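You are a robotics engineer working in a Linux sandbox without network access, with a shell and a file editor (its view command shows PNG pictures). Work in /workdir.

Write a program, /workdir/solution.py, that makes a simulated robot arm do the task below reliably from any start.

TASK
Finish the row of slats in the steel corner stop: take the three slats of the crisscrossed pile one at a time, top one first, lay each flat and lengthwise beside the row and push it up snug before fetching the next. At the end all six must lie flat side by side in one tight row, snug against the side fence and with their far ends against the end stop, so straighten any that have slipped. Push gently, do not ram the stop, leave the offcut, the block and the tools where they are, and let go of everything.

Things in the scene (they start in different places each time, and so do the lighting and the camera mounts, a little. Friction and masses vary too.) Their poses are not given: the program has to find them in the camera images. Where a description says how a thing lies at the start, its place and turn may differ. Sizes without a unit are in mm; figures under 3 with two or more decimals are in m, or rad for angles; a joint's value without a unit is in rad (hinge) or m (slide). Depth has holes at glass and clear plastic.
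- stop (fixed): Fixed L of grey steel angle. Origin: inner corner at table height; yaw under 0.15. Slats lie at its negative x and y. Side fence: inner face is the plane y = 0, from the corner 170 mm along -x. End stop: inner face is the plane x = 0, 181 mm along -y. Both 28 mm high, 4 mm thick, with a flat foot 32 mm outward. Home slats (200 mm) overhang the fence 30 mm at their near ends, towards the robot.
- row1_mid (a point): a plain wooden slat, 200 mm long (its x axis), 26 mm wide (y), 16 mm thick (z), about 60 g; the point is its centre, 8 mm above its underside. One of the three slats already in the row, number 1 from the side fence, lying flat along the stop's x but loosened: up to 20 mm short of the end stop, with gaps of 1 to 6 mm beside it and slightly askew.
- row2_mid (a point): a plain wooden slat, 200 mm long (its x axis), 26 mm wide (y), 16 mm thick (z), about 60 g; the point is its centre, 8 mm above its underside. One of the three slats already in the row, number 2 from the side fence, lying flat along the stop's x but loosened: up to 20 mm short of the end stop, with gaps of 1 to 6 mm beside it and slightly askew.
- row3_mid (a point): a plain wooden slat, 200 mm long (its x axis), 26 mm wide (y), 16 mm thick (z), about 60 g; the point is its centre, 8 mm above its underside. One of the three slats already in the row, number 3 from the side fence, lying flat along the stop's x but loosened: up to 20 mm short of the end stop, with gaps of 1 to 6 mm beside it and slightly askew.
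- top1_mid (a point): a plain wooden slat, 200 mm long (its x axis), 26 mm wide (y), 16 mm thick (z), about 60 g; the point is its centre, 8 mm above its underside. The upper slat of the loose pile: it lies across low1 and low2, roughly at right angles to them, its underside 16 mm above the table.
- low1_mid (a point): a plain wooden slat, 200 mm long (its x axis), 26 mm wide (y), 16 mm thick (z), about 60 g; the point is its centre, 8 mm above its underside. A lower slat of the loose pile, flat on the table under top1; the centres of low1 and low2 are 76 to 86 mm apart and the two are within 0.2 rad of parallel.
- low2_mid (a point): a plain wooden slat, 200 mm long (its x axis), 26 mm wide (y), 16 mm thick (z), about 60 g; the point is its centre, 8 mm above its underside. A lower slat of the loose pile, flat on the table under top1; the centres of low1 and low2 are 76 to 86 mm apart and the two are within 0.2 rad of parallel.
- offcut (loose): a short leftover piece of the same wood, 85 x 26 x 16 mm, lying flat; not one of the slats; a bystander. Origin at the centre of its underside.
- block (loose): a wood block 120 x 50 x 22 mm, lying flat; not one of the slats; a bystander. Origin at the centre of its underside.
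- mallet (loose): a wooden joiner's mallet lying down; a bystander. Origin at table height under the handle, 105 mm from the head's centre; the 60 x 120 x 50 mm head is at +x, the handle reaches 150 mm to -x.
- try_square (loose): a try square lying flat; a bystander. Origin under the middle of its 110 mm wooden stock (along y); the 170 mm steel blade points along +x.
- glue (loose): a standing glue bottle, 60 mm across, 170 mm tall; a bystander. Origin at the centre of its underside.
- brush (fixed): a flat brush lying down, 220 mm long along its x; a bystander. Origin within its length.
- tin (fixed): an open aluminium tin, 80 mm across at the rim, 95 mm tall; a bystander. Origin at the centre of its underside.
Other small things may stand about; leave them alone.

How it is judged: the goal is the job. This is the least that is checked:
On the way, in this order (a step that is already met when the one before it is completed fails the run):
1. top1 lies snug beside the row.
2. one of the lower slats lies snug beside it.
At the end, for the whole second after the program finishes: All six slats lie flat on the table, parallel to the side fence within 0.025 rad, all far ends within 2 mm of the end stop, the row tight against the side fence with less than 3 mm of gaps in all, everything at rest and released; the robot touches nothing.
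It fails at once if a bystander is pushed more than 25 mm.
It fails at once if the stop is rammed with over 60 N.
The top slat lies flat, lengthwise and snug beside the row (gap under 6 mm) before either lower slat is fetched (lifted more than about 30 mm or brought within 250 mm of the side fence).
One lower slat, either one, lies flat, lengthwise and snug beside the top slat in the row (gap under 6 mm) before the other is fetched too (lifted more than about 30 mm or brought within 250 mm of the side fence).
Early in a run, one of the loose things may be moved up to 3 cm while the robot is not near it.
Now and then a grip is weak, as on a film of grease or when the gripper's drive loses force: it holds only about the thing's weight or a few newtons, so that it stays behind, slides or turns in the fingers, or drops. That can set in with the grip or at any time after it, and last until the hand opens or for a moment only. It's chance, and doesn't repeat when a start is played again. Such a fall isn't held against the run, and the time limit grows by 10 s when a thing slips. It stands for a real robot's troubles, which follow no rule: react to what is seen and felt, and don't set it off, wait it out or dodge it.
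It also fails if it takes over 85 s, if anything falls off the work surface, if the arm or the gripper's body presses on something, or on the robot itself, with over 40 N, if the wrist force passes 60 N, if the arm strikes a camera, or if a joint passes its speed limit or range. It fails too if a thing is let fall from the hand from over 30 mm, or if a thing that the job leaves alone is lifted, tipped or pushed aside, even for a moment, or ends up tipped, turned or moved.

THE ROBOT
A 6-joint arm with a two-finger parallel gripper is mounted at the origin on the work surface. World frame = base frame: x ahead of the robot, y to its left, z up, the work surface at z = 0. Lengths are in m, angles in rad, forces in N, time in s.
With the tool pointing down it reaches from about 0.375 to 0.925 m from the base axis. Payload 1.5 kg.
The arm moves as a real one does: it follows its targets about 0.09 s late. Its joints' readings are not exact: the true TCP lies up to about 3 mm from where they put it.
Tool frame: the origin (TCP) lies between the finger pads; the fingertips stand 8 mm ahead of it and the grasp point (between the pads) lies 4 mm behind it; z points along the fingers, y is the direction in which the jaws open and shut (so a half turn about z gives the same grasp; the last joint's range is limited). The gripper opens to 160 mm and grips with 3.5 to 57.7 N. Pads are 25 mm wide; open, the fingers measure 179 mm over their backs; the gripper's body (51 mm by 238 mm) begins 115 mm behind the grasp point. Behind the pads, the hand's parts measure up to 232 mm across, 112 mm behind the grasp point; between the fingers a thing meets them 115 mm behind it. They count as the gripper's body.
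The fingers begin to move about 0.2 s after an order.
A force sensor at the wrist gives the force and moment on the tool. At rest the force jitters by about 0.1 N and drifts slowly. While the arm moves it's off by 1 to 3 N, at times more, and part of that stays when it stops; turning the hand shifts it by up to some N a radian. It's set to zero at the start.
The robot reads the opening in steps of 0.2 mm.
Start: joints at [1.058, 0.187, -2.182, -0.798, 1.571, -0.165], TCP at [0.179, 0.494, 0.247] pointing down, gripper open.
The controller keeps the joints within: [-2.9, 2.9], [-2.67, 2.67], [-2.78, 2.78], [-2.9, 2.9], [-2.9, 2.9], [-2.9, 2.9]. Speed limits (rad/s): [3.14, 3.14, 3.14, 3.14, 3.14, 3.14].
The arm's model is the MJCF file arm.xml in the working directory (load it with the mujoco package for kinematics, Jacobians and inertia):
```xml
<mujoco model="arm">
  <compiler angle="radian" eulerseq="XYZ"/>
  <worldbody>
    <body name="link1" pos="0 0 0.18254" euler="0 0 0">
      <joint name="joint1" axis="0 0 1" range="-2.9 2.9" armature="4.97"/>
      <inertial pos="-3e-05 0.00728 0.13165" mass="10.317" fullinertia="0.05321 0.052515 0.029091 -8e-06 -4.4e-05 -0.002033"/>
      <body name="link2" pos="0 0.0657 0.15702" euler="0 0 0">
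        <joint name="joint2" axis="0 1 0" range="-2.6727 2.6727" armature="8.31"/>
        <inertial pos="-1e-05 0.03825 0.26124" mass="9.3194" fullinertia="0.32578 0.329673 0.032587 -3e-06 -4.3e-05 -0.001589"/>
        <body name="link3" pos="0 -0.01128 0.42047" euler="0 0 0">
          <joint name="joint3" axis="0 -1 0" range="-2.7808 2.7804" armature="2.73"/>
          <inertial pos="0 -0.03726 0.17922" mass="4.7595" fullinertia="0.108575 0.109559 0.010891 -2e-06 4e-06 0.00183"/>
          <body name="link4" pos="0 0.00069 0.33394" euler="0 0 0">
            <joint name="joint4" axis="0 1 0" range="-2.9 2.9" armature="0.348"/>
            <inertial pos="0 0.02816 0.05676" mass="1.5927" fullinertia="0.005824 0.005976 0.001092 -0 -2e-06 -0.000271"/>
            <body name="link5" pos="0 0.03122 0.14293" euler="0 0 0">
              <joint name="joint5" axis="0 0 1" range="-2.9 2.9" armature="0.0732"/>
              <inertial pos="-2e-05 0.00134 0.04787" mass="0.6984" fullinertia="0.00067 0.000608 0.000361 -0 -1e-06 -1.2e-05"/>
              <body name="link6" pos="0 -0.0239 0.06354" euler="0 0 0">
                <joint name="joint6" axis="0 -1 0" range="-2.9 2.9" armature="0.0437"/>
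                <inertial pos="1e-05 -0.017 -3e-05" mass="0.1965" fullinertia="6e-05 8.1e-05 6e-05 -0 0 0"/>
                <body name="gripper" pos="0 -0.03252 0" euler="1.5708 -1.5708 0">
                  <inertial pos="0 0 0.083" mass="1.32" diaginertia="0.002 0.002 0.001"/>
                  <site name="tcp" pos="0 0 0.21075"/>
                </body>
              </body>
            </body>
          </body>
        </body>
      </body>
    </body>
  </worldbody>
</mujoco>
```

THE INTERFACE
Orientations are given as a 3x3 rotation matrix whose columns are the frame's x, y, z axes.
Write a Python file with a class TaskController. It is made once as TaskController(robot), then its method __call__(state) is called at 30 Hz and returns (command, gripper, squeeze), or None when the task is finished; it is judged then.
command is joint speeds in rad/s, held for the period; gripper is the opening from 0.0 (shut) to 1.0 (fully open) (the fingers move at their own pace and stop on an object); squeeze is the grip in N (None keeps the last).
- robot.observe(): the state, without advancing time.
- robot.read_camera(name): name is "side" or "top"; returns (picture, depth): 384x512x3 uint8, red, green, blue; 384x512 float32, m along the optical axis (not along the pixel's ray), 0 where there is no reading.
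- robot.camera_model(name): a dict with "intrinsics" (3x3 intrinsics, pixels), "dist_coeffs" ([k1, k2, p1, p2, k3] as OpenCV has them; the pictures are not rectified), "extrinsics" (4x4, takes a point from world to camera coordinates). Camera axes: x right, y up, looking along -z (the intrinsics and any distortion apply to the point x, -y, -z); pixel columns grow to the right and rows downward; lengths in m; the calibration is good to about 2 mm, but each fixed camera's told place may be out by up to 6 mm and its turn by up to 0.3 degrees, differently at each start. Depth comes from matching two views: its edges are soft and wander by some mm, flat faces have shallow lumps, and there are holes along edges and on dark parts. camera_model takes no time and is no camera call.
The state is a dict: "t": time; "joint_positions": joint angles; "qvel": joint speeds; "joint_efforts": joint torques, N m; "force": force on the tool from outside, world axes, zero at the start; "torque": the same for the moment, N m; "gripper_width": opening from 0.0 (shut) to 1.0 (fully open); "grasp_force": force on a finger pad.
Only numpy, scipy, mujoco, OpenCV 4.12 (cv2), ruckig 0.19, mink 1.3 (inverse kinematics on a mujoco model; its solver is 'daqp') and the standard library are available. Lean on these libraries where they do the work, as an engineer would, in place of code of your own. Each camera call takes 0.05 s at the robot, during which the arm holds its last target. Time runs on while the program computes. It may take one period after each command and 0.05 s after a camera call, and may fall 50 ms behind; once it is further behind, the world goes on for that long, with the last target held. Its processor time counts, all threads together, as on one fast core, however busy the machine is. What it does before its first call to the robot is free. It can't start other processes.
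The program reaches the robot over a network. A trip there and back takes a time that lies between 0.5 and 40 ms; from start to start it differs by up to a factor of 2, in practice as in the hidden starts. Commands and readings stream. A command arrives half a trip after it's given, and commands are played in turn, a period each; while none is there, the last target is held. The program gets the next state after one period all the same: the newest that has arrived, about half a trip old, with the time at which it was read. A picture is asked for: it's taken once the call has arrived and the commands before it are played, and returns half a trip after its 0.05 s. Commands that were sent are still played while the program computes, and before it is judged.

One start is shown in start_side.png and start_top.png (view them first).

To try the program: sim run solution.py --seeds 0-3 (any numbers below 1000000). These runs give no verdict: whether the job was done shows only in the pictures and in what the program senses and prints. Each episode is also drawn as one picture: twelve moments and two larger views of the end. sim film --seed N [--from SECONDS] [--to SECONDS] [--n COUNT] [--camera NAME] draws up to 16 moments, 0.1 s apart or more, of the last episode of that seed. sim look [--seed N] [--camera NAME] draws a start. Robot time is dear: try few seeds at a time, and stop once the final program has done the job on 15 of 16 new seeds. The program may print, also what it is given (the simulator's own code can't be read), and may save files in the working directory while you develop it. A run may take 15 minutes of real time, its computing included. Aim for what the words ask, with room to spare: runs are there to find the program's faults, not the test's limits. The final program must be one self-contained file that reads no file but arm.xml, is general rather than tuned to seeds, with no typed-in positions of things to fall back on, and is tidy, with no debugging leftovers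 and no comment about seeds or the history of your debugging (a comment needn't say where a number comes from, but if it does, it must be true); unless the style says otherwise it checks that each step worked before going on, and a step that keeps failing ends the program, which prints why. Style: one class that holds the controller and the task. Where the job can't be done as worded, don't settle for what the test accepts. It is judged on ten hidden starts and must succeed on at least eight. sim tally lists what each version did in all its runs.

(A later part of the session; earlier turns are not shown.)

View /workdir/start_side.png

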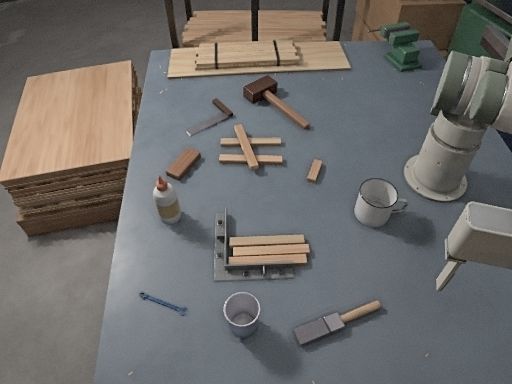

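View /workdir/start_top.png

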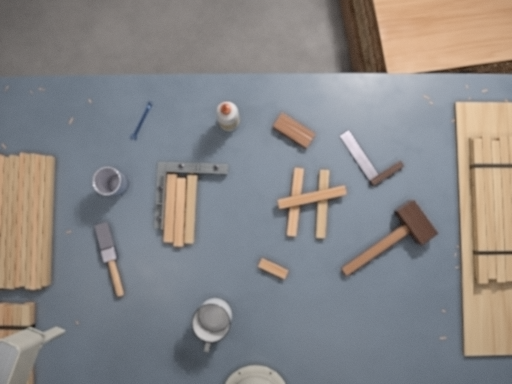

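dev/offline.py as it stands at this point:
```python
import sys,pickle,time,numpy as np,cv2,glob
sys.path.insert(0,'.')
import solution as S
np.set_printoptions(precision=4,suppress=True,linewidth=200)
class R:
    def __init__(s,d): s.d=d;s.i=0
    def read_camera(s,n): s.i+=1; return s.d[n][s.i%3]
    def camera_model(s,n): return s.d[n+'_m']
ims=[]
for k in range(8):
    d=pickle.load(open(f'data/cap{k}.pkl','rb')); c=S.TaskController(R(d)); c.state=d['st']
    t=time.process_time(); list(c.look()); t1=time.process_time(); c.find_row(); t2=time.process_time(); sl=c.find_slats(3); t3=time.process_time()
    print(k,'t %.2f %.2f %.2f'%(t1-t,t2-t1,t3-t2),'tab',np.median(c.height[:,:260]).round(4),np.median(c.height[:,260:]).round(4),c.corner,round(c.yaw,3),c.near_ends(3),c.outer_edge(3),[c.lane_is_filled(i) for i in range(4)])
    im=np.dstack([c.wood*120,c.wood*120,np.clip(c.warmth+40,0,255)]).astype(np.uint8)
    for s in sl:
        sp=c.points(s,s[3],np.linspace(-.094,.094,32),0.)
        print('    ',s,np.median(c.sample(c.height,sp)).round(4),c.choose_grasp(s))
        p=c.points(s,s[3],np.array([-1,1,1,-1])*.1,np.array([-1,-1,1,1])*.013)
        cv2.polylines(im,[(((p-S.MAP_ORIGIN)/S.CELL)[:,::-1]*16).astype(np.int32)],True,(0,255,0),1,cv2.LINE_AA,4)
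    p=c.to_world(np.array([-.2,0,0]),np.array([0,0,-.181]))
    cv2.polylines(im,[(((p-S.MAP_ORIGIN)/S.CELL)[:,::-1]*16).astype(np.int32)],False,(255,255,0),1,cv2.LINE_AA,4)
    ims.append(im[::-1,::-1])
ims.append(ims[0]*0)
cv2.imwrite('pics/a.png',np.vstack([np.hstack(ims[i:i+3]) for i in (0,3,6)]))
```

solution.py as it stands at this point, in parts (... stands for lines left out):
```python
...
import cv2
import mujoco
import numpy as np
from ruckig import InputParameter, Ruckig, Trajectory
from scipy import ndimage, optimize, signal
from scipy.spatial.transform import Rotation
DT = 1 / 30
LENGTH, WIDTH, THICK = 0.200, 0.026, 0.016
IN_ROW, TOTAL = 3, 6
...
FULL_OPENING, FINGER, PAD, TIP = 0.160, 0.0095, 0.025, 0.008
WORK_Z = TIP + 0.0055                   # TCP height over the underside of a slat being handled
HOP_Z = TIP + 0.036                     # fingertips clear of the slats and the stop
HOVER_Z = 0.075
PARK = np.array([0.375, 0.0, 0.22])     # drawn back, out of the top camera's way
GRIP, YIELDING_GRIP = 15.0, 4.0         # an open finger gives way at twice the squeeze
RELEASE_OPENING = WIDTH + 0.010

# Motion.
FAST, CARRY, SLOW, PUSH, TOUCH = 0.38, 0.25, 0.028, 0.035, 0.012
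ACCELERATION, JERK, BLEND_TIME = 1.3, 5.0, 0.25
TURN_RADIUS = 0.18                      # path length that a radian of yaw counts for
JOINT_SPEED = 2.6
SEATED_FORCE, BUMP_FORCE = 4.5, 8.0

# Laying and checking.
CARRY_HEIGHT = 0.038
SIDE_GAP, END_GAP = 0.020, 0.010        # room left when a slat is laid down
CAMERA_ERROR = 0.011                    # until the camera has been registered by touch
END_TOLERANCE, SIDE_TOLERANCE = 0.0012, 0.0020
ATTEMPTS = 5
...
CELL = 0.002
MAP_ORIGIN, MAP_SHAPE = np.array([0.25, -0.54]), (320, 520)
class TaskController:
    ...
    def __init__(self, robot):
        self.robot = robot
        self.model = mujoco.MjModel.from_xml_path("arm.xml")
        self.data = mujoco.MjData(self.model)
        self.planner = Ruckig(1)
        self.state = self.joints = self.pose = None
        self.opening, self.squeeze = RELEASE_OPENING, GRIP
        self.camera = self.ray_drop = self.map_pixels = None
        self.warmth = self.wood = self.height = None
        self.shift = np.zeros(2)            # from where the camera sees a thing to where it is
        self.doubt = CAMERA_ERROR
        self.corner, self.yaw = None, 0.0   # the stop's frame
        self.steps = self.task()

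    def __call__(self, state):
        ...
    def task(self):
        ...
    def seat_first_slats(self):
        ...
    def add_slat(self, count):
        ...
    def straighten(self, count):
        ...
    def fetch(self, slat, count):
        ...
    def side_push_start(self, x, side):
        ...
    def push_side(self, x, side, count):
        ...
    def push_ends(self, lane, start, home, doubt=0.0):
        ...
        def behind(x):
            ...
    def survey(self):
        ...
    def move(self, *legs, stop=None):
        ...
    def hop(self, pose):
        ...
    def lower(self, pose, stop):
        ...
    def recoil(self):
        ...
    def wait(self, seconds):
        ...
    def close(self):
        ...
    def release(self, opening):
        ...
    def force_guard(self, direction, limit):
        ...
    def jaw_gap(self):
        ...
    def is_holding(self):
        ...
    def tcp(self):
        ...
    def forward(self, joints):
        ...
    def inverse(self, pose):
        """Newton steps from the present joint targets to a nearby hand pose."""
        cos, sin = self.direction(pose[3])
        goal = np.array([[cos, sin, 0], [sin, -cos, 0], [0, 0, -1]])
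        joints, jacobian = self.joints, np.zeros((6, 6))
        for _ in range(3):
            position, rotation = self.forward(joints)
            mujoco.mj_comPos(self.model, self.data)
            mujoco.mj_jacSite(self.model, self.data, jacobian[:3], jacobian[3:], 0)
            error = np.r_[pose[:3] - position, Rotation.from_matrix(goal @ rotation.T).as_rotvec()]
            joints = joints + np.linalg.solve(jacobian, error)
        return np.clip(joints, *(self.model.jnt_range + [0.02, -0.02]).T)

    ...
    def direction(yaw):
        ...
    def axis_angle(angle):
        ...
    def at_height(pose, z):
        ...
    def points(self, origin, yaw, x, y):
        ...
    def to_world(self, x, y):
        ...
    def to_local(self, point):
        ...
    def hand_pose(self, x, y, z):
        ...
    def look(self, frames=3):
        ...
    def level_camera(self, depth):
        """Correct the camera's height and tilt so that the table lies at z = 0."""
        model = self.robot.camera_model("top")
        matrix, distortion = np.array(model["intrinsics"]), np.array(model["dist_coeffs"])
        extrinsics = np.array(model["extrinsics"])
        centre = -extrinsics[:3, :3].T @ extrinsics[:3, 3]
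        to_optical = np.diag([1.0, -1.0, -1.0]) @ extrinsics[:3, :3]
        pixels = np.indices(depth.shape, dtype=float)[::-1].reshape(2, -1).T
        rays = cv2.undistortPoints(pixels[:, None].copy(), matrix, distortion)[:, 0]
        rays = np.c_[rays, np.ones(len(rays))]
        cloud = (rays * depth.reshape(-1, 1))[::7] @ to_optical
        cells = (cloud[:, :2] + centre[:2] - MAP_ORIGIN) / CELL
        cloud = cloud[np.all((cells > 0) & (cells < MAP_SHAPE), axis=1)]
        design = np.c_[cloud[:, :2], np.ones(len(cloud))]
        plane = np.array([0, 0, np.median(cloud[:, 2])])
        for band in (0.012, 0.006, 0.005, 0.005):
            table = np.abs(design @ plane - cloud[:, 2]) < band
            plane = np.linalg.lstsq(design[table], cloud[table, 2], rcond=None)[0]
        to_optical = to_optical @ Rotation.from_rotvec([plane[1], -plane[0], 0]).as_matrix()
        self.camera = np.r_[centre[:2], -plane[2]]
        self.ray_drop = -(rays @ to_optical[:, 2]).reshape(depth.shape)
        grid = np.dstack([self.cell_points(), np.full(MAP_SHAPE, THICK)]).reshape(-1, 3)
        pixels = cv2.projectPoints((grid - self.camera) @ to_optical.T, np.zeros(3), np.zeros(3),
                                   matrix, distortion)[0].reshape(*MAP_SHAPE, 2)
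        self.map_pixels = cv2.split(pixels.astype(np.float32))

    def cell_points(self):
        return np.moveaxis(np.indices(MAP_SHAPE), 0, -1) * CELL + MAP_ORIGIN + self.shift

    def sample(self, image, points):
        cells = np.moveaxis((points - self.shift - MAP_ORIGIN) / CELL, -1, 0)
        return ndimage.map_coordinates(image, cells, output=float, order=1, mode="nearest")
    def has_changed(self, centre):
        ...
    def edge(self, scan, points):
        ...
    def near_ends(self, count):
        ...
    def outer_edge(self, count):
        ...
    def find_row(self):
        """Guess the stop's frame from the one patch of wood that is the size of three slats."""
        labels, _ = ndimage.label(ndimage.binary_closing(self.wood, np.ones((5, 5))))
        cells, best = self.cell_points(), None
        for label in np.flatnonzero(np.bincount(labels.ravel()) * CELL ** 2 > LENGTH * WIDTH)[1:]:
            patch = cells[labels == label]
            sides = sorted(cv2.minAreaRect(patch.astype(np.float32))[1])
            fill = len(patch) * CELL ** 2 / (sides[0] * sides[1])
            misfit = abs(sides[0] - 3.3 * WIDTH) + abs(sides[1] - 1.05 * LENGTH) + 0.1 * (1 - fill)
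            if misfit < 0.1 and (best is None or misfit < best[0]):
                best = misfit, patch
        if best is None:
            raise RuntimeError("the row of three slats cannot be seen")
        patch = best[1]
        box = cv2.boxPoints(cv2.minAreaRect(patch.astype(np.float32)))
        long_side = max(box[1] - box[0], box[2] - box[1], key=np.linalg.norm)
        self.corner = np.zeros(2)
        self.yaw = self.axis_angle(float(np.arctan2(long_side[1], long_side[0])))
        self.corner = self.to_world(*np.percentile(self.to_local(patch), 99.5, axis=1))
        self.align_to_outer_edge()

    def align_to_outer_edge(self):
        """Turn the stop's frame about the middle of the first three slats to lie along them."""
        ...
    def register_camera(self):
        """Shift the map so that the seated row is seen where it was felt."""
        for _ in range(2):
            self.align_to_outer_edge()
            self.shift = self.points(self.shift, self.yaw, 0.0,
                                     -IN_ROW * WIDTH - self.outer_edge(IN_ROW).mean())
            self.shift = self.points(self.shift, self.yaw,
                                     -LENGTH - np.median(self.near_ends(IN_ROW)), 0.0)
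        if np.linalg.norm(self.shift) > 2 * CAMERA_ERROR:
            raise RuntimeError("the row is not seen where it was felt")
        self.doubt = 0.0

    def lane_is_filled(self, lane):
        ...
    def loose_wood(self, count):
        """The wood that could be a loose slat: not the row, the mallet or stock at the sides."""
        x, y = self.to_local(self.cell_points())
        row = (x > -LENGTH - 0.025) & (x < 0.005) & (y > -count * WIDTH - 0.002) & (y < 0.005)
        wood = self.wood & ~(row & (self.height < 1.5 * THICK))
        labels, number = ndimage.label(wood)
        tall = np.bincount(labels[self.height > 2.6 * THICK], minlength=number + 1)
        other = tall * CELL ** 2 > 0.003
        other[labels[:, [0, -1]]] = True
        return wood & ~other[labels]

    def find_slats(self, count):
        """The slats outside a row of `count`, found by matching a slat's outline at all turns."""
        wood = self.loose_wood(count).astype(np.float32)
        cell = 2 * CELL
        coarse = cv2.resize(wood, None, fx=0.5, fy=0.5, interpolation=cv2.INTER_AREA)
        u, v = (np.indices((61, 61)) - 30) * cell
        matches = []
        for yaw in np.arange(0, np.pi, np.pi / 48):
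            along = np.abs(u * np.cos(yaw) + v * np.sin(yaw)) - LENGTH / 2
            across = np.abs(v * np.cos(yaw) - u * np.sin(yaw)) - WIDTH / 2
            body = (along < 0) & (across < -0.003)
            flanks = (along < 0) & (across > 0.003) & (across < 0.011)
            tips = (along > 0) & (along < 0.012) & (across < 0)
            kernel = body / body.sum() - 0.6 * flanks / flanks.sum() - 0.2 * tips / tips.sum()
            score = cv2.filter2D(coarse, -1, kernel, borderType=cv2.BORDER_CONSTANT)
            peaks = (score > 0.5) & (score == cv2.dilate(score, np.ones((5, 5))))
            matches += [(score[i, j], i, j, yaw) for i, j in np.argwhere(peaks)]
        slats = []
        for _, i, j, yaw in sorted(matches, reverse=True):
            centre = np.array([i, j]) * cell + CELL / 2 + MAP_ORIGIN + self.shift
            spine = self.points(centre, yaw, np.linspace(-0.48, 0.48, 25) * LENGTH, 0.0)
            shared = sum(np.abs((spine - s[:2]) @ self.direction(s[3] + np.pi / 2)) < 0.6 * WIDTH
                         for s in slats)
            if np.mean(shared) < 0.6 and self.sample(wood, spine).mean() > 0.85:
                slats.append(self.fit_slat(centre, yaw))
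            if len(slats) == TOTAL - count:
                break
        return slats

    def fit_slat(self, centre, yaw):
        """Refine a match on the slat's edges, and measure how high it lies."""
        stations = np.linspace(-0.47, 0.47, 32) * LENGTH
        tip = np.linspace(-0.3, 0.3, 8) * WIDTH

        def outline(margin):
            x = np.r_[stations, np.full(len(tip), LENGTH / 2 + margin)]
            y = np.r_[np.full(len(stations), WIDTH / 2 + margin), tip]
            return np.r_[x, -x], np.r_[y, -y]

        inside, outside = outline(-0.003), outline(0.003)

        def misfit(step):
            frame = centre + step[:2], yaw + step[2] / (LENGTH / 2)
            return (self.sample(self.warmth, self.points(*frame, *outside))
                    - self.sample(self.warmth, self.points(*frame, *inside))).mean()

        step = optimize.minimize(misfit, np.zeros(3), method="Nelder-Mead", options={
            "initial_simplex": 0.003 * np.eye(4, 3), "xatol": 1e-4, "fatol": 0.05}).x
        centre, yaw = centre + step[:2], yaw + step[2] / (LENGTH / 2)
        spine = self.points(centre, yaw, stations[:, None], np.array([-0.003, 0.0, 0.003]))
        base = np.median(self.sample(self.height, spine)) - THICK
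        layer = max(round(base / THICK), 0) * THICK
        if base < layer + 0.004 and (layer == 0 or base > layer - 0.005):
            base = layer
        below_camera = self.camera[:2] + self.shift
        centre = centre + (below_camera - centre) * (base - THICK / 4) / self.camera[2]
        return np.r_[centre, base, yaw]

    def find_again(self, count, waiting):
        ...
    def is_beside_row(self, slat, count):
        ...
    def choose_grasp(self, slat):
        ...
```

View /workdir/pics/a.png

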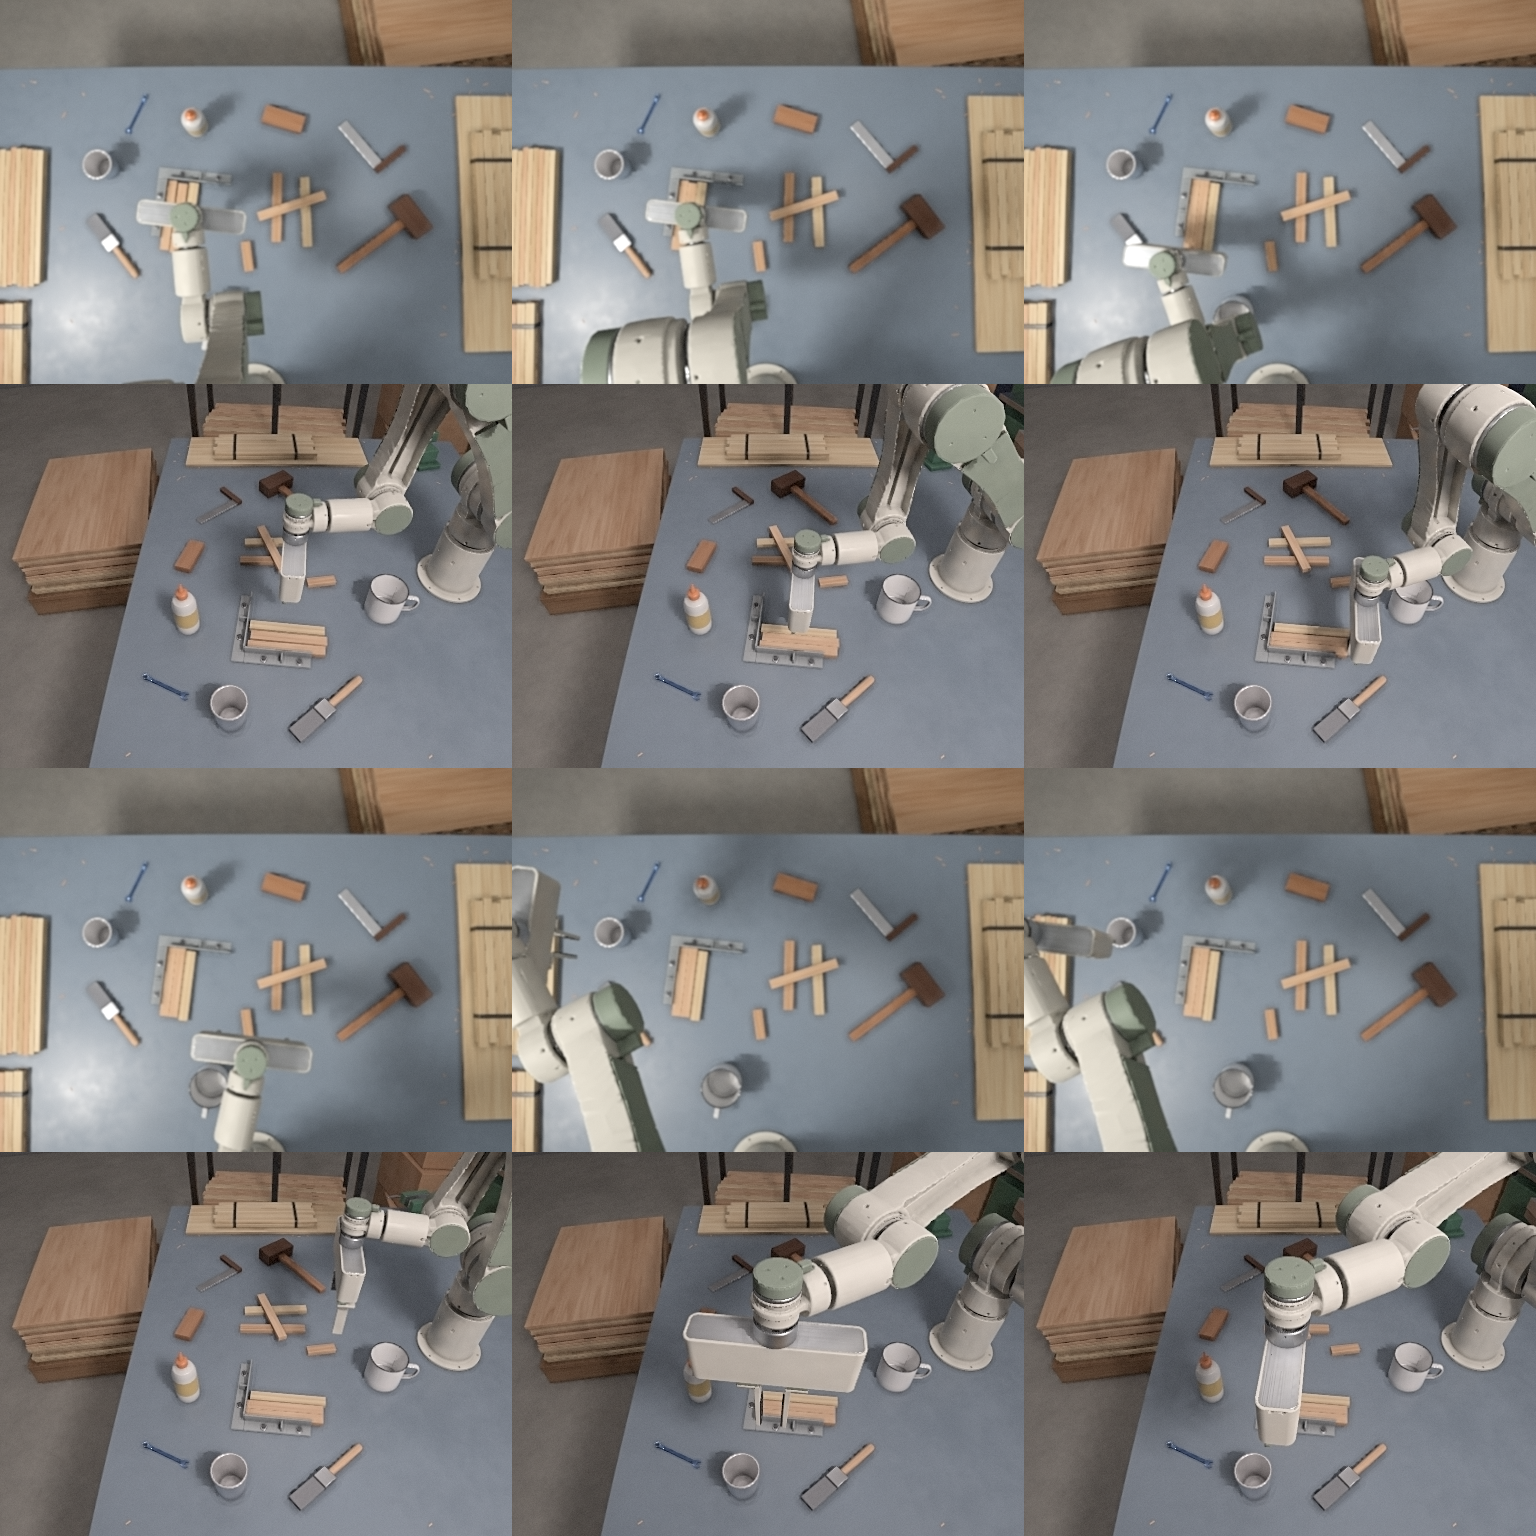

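```bash
cd /workdir; python - <<'E'
s=open('solution.py').read()
a=s.index("        grid = np.dstack([self.cell_points()"); b=s.index("    def cell_points")
s=s[:a]+'''        # A map cell (column, row, 1) gives its ray by a homography; OpenCV adds the distortion.
        cell_to_ray = to_optical @ np.c_[[0, CELL, 0], [CELL, 0, 0],
                                         np.r_[MAP_ORIGIN, THICK] - self.camera]
        self.map_pixels = cv2.initUndistortRectifyMap(
            matrix, distortion, np.linalg.inv(cell_to_ray), np.eye(3), MAP_SHAPE[::-1],
            cv2.CV_32FC1)

'''+s[b:]
s=s.replace('''        self.robot = robot
''','''        cv2.setNumThreads(1)
        self.robot = robot
''')
s=s.replace("body / body.sum() - 0.6 * flanks / flanks.sum() - 0.2 * tips / tips.sum()\n            score = cv2.filter2D(coarse, -1, kernel,","body / body.sum() - 0.6 * flanks / flanks.sum() - 0.2 * tips / tips.sum()\n            score = cv2.filter2D(coarse, -1, kernel,")
open('solution.py','w').write(s)
s=open('dev/offline.py').read()
s=s.replace(",c.choose_grasp(s))",",g(c,s))").replace("ims=[]","""ims=[]
def g(c,s):
    try: return c.choose_grasp(s)
    except RuntimeError: return None""")
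open('dev/offline.py','w').write(s)
E
wc -l solution.py; python dev/offline.py
```

View /workdir/pics/a.png

```text
631 solution.py
0 t 0.17 0.13 1.04 tab 0.0004 0.0003 [0.632 0.245] -0.132 [-0.2024 -0.2061 -0.2034] [-0.0927 -0.0928] [np.True_, np.True_, np.True_, np.False_]
     [ 0.5352 -0.1524  0.      0.0309] 0.0157 (-0.02, 0.056)
     [ 0.5491 -0.0696  0.      3.1155] 0.0147 (-0.04, 0.044)
     [0.5218 0.1785 0.     3.012 ] 0.0151 None
1 t 0.33 0.13 0.98 tab 0.0004 0.0003 [0.6538 0.2478] -0.098 [-0.2042 -0.2094 -0.2082] [-0.0914 -0.0914] [np.True_, np.True_, np.True_, np.False_]
     [ 0.6094 -0.2408  0.      2.9906] 0.0149 (0.04, 0.056)
     [ 0.6327 -0.1644  0.      2.8793] 0.0155 (-0.04, 0.056)
     [0.5399 0.1796 0.     3.0451] 0.0138 None
2 t 0.20 0.14 1.02 tab 0.0003 0.0004 [0.6022 0.2931] 0.107 [-0.2062 -0.2027 -0.2037] [-0.0925 -0.0925] [np.True_, np.True_, np.True_, np.False_]
     [ 0.5022 -0.1927  0.      0.1813] 0.016 (0.06, 0.056)
     [ 0.497  -0.1104  0.      3.1416] 0.0157 (0.02, 0.056)
     [0.5064 0.2014 0.     0.1039] 0.0156 None
3 t 0.44 0.13 1.06 tab 0.0003 0.0004 [0.6622 0.2454] 0.029 [-0.218  -0.208  -0.2099] [-0.0937 -0.0938] [np.True_, np.True_, np.True_, np.False_]
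     [0.5551 0.161  0.     0.028 ] 0.0153 None
     [ 0.5738 -0.2336  0.      3.087 ] 0.0169 (0.02, 0.056)
     [ 0.5844 -0.1572  0.      0.0172] 0.017 (-0.04, 0.056)
4 t 0.37 0.13 1.07 tab 0.0004 0.0003 [0.6885 0.1931] -0.108 [-0.2069 -0.2039 -0.2082] [-0.0914 -0.0914] [np.True_, np.True_, np.True_, np.False_]
     [ 0.5512 -0.1909  0.      0.0248] 0.0159 (0.06, 0.044)
     [ 0.5331 -0.1166  0.      0.1706] 0.0142 (0.04, 0.056)
     [ 0.5403 -0.1564  0.016   2.0603] 0.0324 (0.0, 0.056)
5 t 0.37 0.11 1.15 tab 0.0004 0.0003 [0.6524 0.242 ] -0.021 [-0.199  -0.2047 -0.2139] [-0.0901 -0.0902] [np.True_, np.True_, np.True_, np.False_]
     [ 0.5385 -0.2548  0.      3.035 ] 0.0161 (0.04, 0.056)
     [ 0.5445 -0.1715  0.      3.0327] 0.015 (-0.04, 0.056)
     [ 0.533   0.1661  0.     -0.0261] 0.0142 None
6 t 0.35 0.11 0.98 tab 0.0003 0.0004 [0.6329 0.2887] -0.069 [-0.2139 -0.2077 -0.209 ] [-0.0938 -0.0937] [np.True_, np.True_, np.True_, np.False_]
     [ 0.5947 -0.2412  0.      0.223 ] 0.0168 (0.06, 0.056)
     [ 0.5683 -0.1614  0.      0.4033] 0.0146 (0.02, 0.056)
     [0.515  0.2147 0.     3.0775] 0.0152 None
7 t 0.34 0.13 1.04 tab 0.0003 0.0004 [0.6509 0.2515] -0.044 [-0.206  -0.2065 -0.2014] [-0.091 -0.091] [np.True_, np.True_, np.True_, np.False_]
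     [ 0.5647 -0.2394  0.      2.6216] 0.0159 (0.04, 0.056)
     [ 0.5918 -0.1616  0.      2.7892] 0.0155 (-0.04, 0.056)
     [0.5476 0.1773 0.     3.0904] 0.015 None
```

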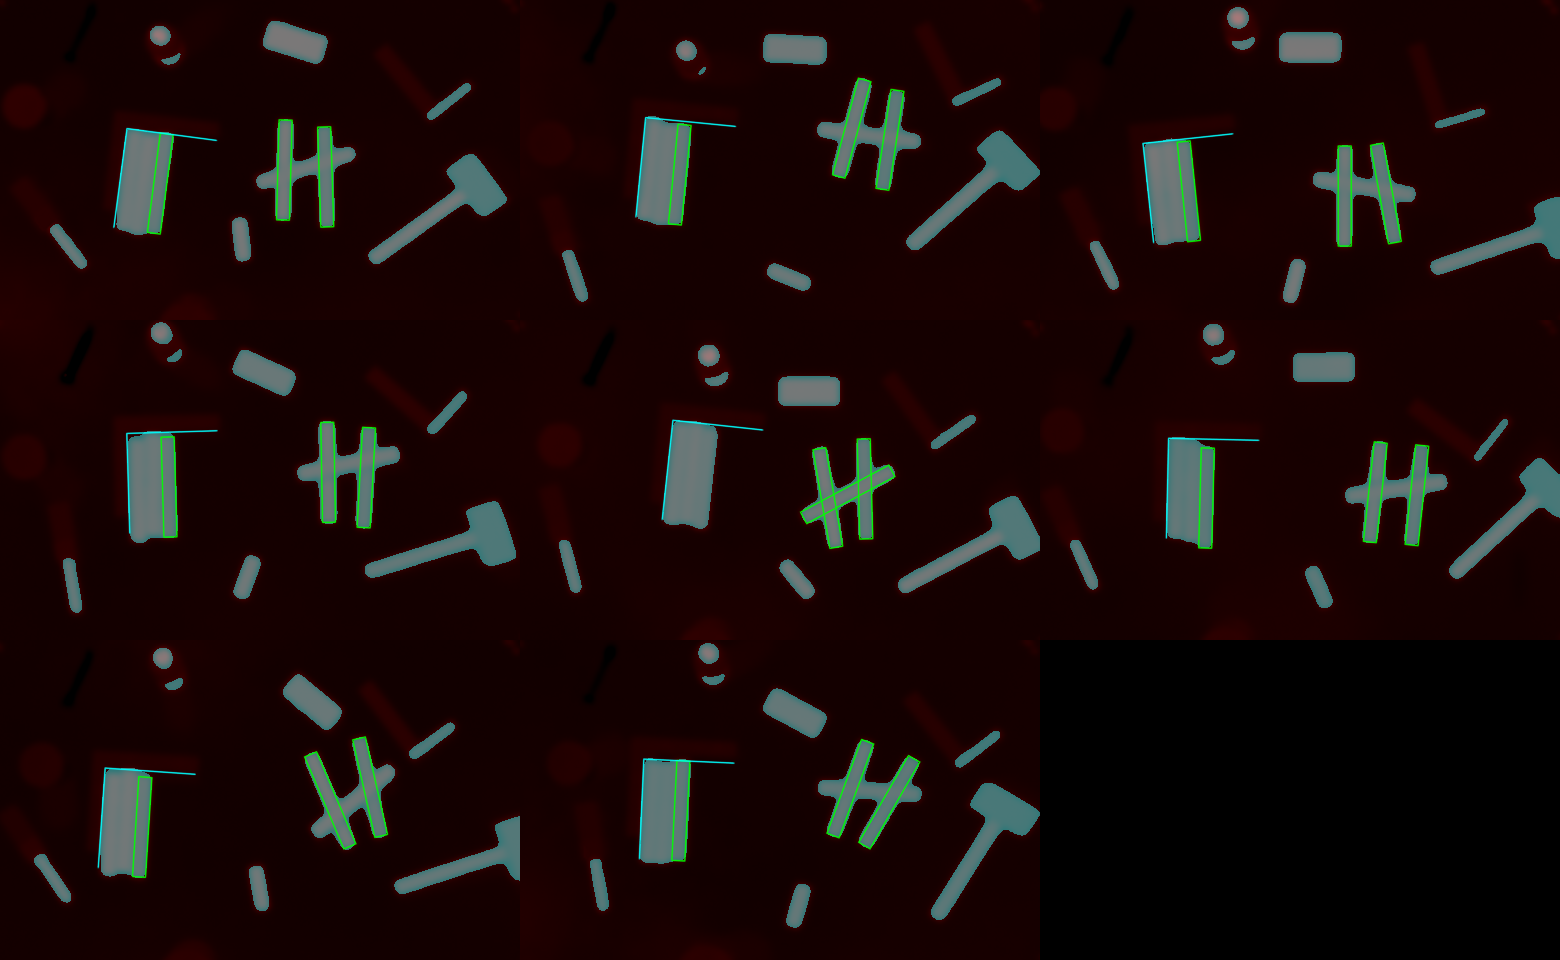

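```bash
cd /workdir; python - <<'E'
s=open('solution.py').read()
a=s.index("        wood = self.loose_wood(count).astype"); b=s.index("    def fit_slat")
s=s[:a]+'''        wood = self.loose_wood(count)
        border = round(LENGTH / CELL)
        padded = np.pad(cv2.GaussianBlur(wood.astype(np.float32), (0, 0), 1.0), border)
        strides = np.array([padded.shape[1], 1])
        cells = 2 * np.argwhere(ndimage.minimum_filter(wood, 5)[::2, ::2])
        stations = np.linspace(-0.46, 0.46, 16) * LENGTH

        def cover(yaw, x, y):
            offsets = self.points(np.zeros(2), yaw, np.array(x)[:, None], np.array(y)) / CELL
            offsets = np.rint(offsets).astype(int).reshape(-1, 2) @ strides
            return padded.take(((cells + border) @ strides)[:, None] + offsets).mean(axis=1)

        matches = []
        for yaw in np.arange(0, np.pi, np.pi / 48):
            body = cover(yaw, stations, [-0.009, 0.009])
            flanks = cover(yaw, stations, [-0.02, 0.02])
            tips = cover(yaw, [-0.54 * LENGTH, 0.54 * LENGTH], [0.0])
            score = body - 0.5 * flanks - 0.15 * tips
            matches += [(score[i], i, yaw) for i in np.flatnonzero((body > 0.88) & (score > 0.55))]
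        slats = []
        for _, i, yaw in sorted(matches, reverse=True):
            centre = cells[i] * CELL + MAP_ORIGIN + self.shift
            spine = self.points(centre, yaw, stations, 0.0)
            if all(np.mean(np.abs((spine - s[:2]) @ self.direction(s[3] + np.pi / 2))) > 0.7 * WIDTH
                   for s in slats):
                slats.append(self.fit_slat(centre, yaw))
            if len(slats) == TOTAL - count:
                break
        return slats

'''+s[b:]
s=s.replace("(y > -count * WIDTH - 0.002) & (y < 0.005)","(y > -count * WIDTH - 0.002) & (y < 0.01)")
s=s.replace('''axis=1))
        self.align_to_outer_edge()
''','''axis=1))
        self.align_to_outer_edge()
        self.corner = self.to_world(self.near_ends(IN_ROW).max() + LENGTH, 0)
''')
open('solution.py','w').write(s)
s=open('dev/offline.py').read()
s=s.replace("sl=c.find_slats(3);","c.corner=c.to_world(0,c.outer_edge(3).mean()+.078); sl=c.find_slats(3);")
open('dev/offline.py','w').write(s)
E
python dev/offline.py
cat > dev/hook.py <<'E'

# ---- development logging
import pickle, time
_Base = TaskController
class TaskController(_Base):
    def __init__(s, robot):
        s.log=[]; s.views=[]; s.raw=[]
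        rc=robot.read_camera
        class P:
            def read_camera(_,n):
                r=rc(n); s.raw.append(r); return r
            def camera_model(_,n): return robot.camera_model(n)
        super().__init__(P())
    def __call__(s, st):
        r=super().__call__(st)
        s.log.append((st,s.pose.copy(),s.tcp(),s.opening))
        if r is None:
            k='%.4f_%.4f'%tuple(s.camera[:2]); print('KEY',k,'t %.1f'%st['t'],'shift',(s.shift*1e3).round(1),'yaw %.4f'%s.yaw,'corner',s.corner.round(3),'minz %.1f'%(1e3*min(l[2][2] for l in s.log)),'maxq3 %.2f'%max(abs(l[0]['joint_positions'][2]) for l in s.log))
            pickle.dump((s.log,s.views,s.robot.camera_model('top')),open(f'/workdir/data/run_{k}.pkl','wb'))
        return r
    def look(s,frames=3):
        s.raw=[]
        yield from super().look(frames)
        s.views.append((s.state['t'],s.raw,s.shift.copy(),None if s.corner is None else s.corner.copy(),s.yaw))
    def push_side(s,x,side,count):
        r=yield from super().push_side(x,side,count); print('  %.1f side'%s.state['t'],count,r and round(1e3*(r+count*WIDTH),2)); return r
    def push_ends(s,lane,*a):
        r=yield from super().push_ends(lane,*a); print('  %.1f ends'%s.state['t'],lane,r and round(1e3*(r+LENGTH),2)); return r
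    def fetch(s,slat,count):
        print('  %.1f fetch'%s.state['t'],slat.round(4),s.choose_grasp(slat))
        return (yield from super().fetch(slat,count))
    def straighten(s,count):
        print('  seen ends',(1e3*(s.near_ends(count)+LENGTH)).round(1),'side',(1e3*(s.outer_edge(count)+count*WIDTH)).round(1),'yaw %.4f'%s.yaw)
        yield from super().straighten(count)
E
cat solution.py dev/hook.py > dev/logged.py
```

View /workdir/pics/a.png

```text
0 t 0.14 0.12 0.25 tab 0.0004 0.0003 [0.6277 0.2308] -0.132 [-0.2014 -0.2047 -0.1992] [-0.078 -0.078] [np.True_, np.True_, np.True_, np.False_]
     [ 0.5352 -0.1524  0.      0.0306] 0.0157 (-0.02, 0.056)
     [ 0.5491 -0.0695  0.     -0.0259] 0.0147 (0.04, 0.044)
     [ 0.5524 -0.1109  0.016   1.8774] 0.0313 (0.0, 0.056)
1 t 0.13 0.11 0.26 tab 0.0004 0.0003 [0.6483 0.2347] -0.098 [-0.2006 -0.2053 -0.2032] [-0.0779 -0.078 ] [np.True_, np.True_, np.True_, np.False_]
     [ 0.6094 -0.2408  0.      2.9909] 0.0149 (0.04, 0.056)
     [ 0.6327 -0.1644  0.      2.8793] 0.0155 (-0.04, 0.056)
     [ 0.6173 -0.1959  0.016   1.4413] 0.0299 (0.0, 0.056)
2 t 0.13 0.13 0.24 tab 0.0003 0.0004 [0.6011 0.2783] 0.107 [-0.2034 -0.1998 -0.2033] [-0.0779 -0.078 ] [np.True_, np.True_, np.True_, np.False_]
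     [ 0.5024 -0.1927  0.      0.1817] 0.016 (0.06, 0.056)
     [ 0.497  -0.1104  0.     -0.0004] 0.0157 (-0.02, 0.056)
     [ 0.5145 -0.148   0.016   1.4054] 0.0318 (0.0, 0.056)
3 t 0.15 0.10 0.28 tab 0.0003 0.0004 [0.6547 0.2295] 0.029 [-0.2081 -0.1996 -0.2037] [-0.0781 -0.078 ] [np.True_, np.True_, np.True_, np.False_]
     [ 0.5738 -0.2336  0.      3.0866] 0.0169 (0.02, 0.056)
     [ 0.5844 -0.1572  0.      0.0177] 0.017 (-0.04, 0.056)
     [ 0.6012 -0.1959  0.016   1.7771] 0.0313 (0.0, 0.056)
4 t 0.27 0.14 0.26 tab 0.0004 0.0003 [0.6831 0.1803] -0.108 [-0.2023 -0.1993 -0.206 ] [-0.0782 -0.0779] [np.True_, np.True_, np.True_, np.False_]
     [ 0.5512 -0.1909  0.      0.0244] 0.0159 (0.06, 0.044)
     [ 0.5331 -0.1165  0.      0.1714] 0.0142 (0.04, 0.056)
     [ 0.5403 -0.1564  0.016   2.0594] 0.0324 (0.0, 0.056)
5 t 0.35 0.16 0.23 tab 0.0004 0.0003 [0.6531 0.2298] -0.021 [-0.2007 -0.2065 -0.2185] [-0.0779 -0.078 ] [np.True_, np.True_, np.True_, np.False_]
     [ 0.5445 -0.1715  0.      3.0333] 0.015 (-0.04, 0.056)
     [ 0.5385 -0.2547  0.      3.0344] 0.0161 (0.04, 0.056)
     [ 0.5503 -0.2115  0.016   1.7182] 0.0308 (0.0, 0.056)
6 t 0.35 0.16 0.21 tab 0.0003 0.0004 [0.6241 0.2734] -0.069 [-0.206  -0.1977 -0.2069] [-0.0779 -0.078 ] [np.True_, np.True_, np.True_, np.False_]
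     [ 0.5947 -0.2412  0.      0.2234] 0.0168 (0.06, 0.056)
     [ 0.5682 -0.1614  0.      0.4044] 0.0146 (0.02, 0.056)
     [ 0.5669 -0.2058  0.016   2.2619] 0.0319 (0.0, 0.056)
7 t 0.29 0.11 0.25 tab 0.0003 0.0004 [0.6489 0.2385] -0.044 [-0.2047 -0.2049 -0.1987] [-0.078 -0.078] [np.True_, np.True_, np.True_, np.False_]
     [ 0.5647 -0.2394  0.      2.6213] 0.0159 (0.04, 0.056)
     [ 0.5918 -0.1617  0.      2.7902] 0.0155 (-0.04, 0.056)
     [ 0.5863 -0.1968  0.016   1.4926] 0.0301 (0.0, 0.056)
```

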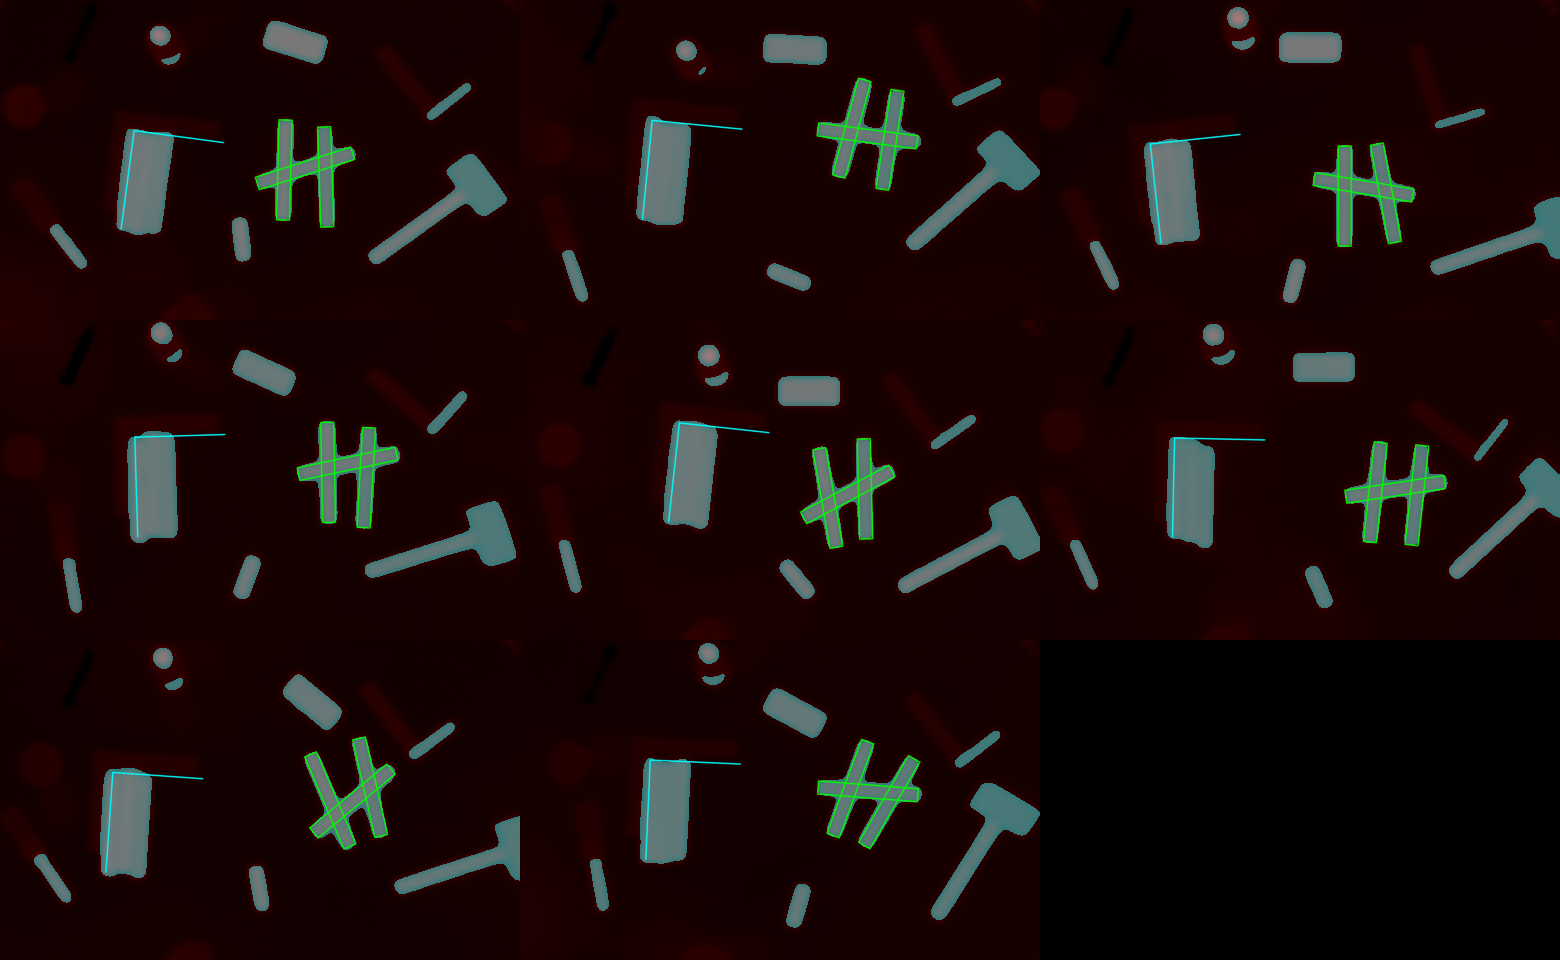

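```bash
cd /workdir; python - <<'E'
s=open('solution.py').read()
s=s.replace('''        self.align_to_outer_edge()
        self.corner = self.to_world(self.near_ends(IN_ROW).max() + LENGTH, 0)
''','''        self.align_to_outer_edge()
        # Centre the lanes on the loosened slats, and take the farthest of them to be home.
        self.corner = self.to_world(0, (self.outer_edge(IN_ROW).mean() + IN_ROW * WIDTH) * 2 / 3)
        self.corner = self.to_world(self.near_ends(IN_ROW).max() + LENGTH, 0)
''')
s=s.replace('''        joints, jacobian = self.joints''','''        # Close to the base the hand leans a little, so that the elbow need not fold any further.
        radius = np.hypot(*pose[:2])
        lean = max(INNER_REACH - radius, 0) / HAND_LENGTH
        goal = Rotation.from_rotvec(np.r_[-pose[1], pose[0], 0] * lean / radius).as_matrix() @ goal
        joints, jacobian = self.joints''')
s=s.replace('''JOINT_SPEED = 2.6
''','''JOINT_SPEED = 2.6
INNER_REACH, HAND_LENGTH = 0.385, 0.24
''')
open('solution.py','w').write(s)
E
cat solution.py dev/hook.py > dev/logged.py; sim run dev/logged.py --seeds 0-1
```

```text
seed 0: ran (59.28 s, 0.07 s of it while the program computed)
  peaks (forces smoothed over 0.04 s; joint_speed as a share of its limit): {'wrist_N': 13.3, 'joint_speed': 0.63}
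  printed:
      5.4 side 3 7.1
      9.4 ends 0 0.19
      12.4 ends 1 0.57
      seen ends [ 0.   0.8 -0.4] side [0. 0.] yaw -0.1170
    Row of 3 at 14.4 s: -0.0 mm slack, ends up to 0.4 mm short.
      14.4 fetch [ 0.5494 -0.109   0.016   1.8765] (0.0, 0.056)
      24.2 side 4 0.05
      27.3 ends 2 0.08
      seen ends [ 0.1  0.8 -0.3  0.8] side [0.6 0. ] yaw -0.1170
    Row of 4 at 29.3 s: -0.0 mm slack, ends up to 0.3 mm short.
      29.3 fetch [ 0.546  -0.0678  0.     -0.0278] (0.0, 0.056)
      38.4 side 5 0.04
      41.5 ends 3 0.05
      seen ends [ 0.2  0.8 -0.1  0.7 -0.2] side [0.7 0.5] yaw -0.1170
    Row of 5 at 43.5 s: -0.5 mm slack, ends up to 0.2 mm short.
      43.5 fetch [ 0.5327 -0.1506  0.      0.0291] (0.0, 0.056)
      52.9 side 6 0.04
      56.0 ends 4 -0.04
      seen ends [ 0.1  0.9  0.   0.7 -0.2  0.6] side [0.3 0.6] yaw -0.1170
    Row of 6 at 57.9 s: -0.3 mm slack, ends up to 0.2 mm short.
    Done: six slats lie tight in the corner stop.
    KEY 0.5106_-0.0028 t 57.9 shift [-3.1  1.7] yaw -0.1170 corner [0.631 0.244] minz 11.0 maxq3 2.69
seed 1: ran (61.05 s, 0.05 s of it while the program computed)
  peaks (forces smoothed over 0.04 s; joint_speed as a share of its limit): {'wrist_N': 12.79, 'joint_speed': 0.58}
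  printed:
      5.2 side 3 2.07
      10.3 ends 0 14.26
      13.6 ends 1 14.18
      seen ends [ 0.  -0.7  0.3] side [ 0.  -0.1] yaw 0.1120
    Row of 3 at 15.6 s: 0.1 mm slack, ends up to 0.7 mm short.
      15.6 fetch [ 0.5191 -0.1491  0.016   1.4061] (0.0, 0.056)
      25.7 side 4 0.02
      28.8 ends 2 -0.26
      seen ends [-0.1 -0.8  0.   0.2] side [0.4 0.7] yaw 0.1120
    Row of 4 at 30.8 s: -0.4 mm slack, ends up to 0.8 mm short.
      30.8 fetch [ 5.012e-01 -1.116e-01  0.000e+00 -5.000e-04] (0.0, 0.056)
      40.1 side 5 0.01
      43.2 ends 3 -0.46
      seen ends [ 0.  -0.7 -0.2  0.1 -0.6] side [0.3 0.5] yaw 0.1120
    Row of 5 at 45.1 s: -0.3 mm slack, ends up to 0.7 mm short.
      45.1 fetch [ 0.5062 -0.1939  0.      0.1809] (0.0, 0.056)
      54.8 side 6 0.01
      57.9 ends 4 -0.66
      seen ends [ 0.  -0.7 -0.1  0.1 -0.7 -1. ] side [0.5 0.3] yaw 0.1120
    Row of 6 at 59.7 s: -0.3 mm slack, ends up to 1.0 mm short.
    Done: six slats lie tight in the corner stop.
    KEY 0.4931_0.0077 t 59.7 shift [ 4.6 -1.2] yaw 0.1120 corner [0.615 0.287] minz 10.8 maxq3 2.67
seed 0 drawn, picture: /workdir/pics/film_11_0.png
seed 1 drawn, picture: /workdir/pics/film_11_1.png
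2 run
```

View /workdir/pics/film_11_1.png

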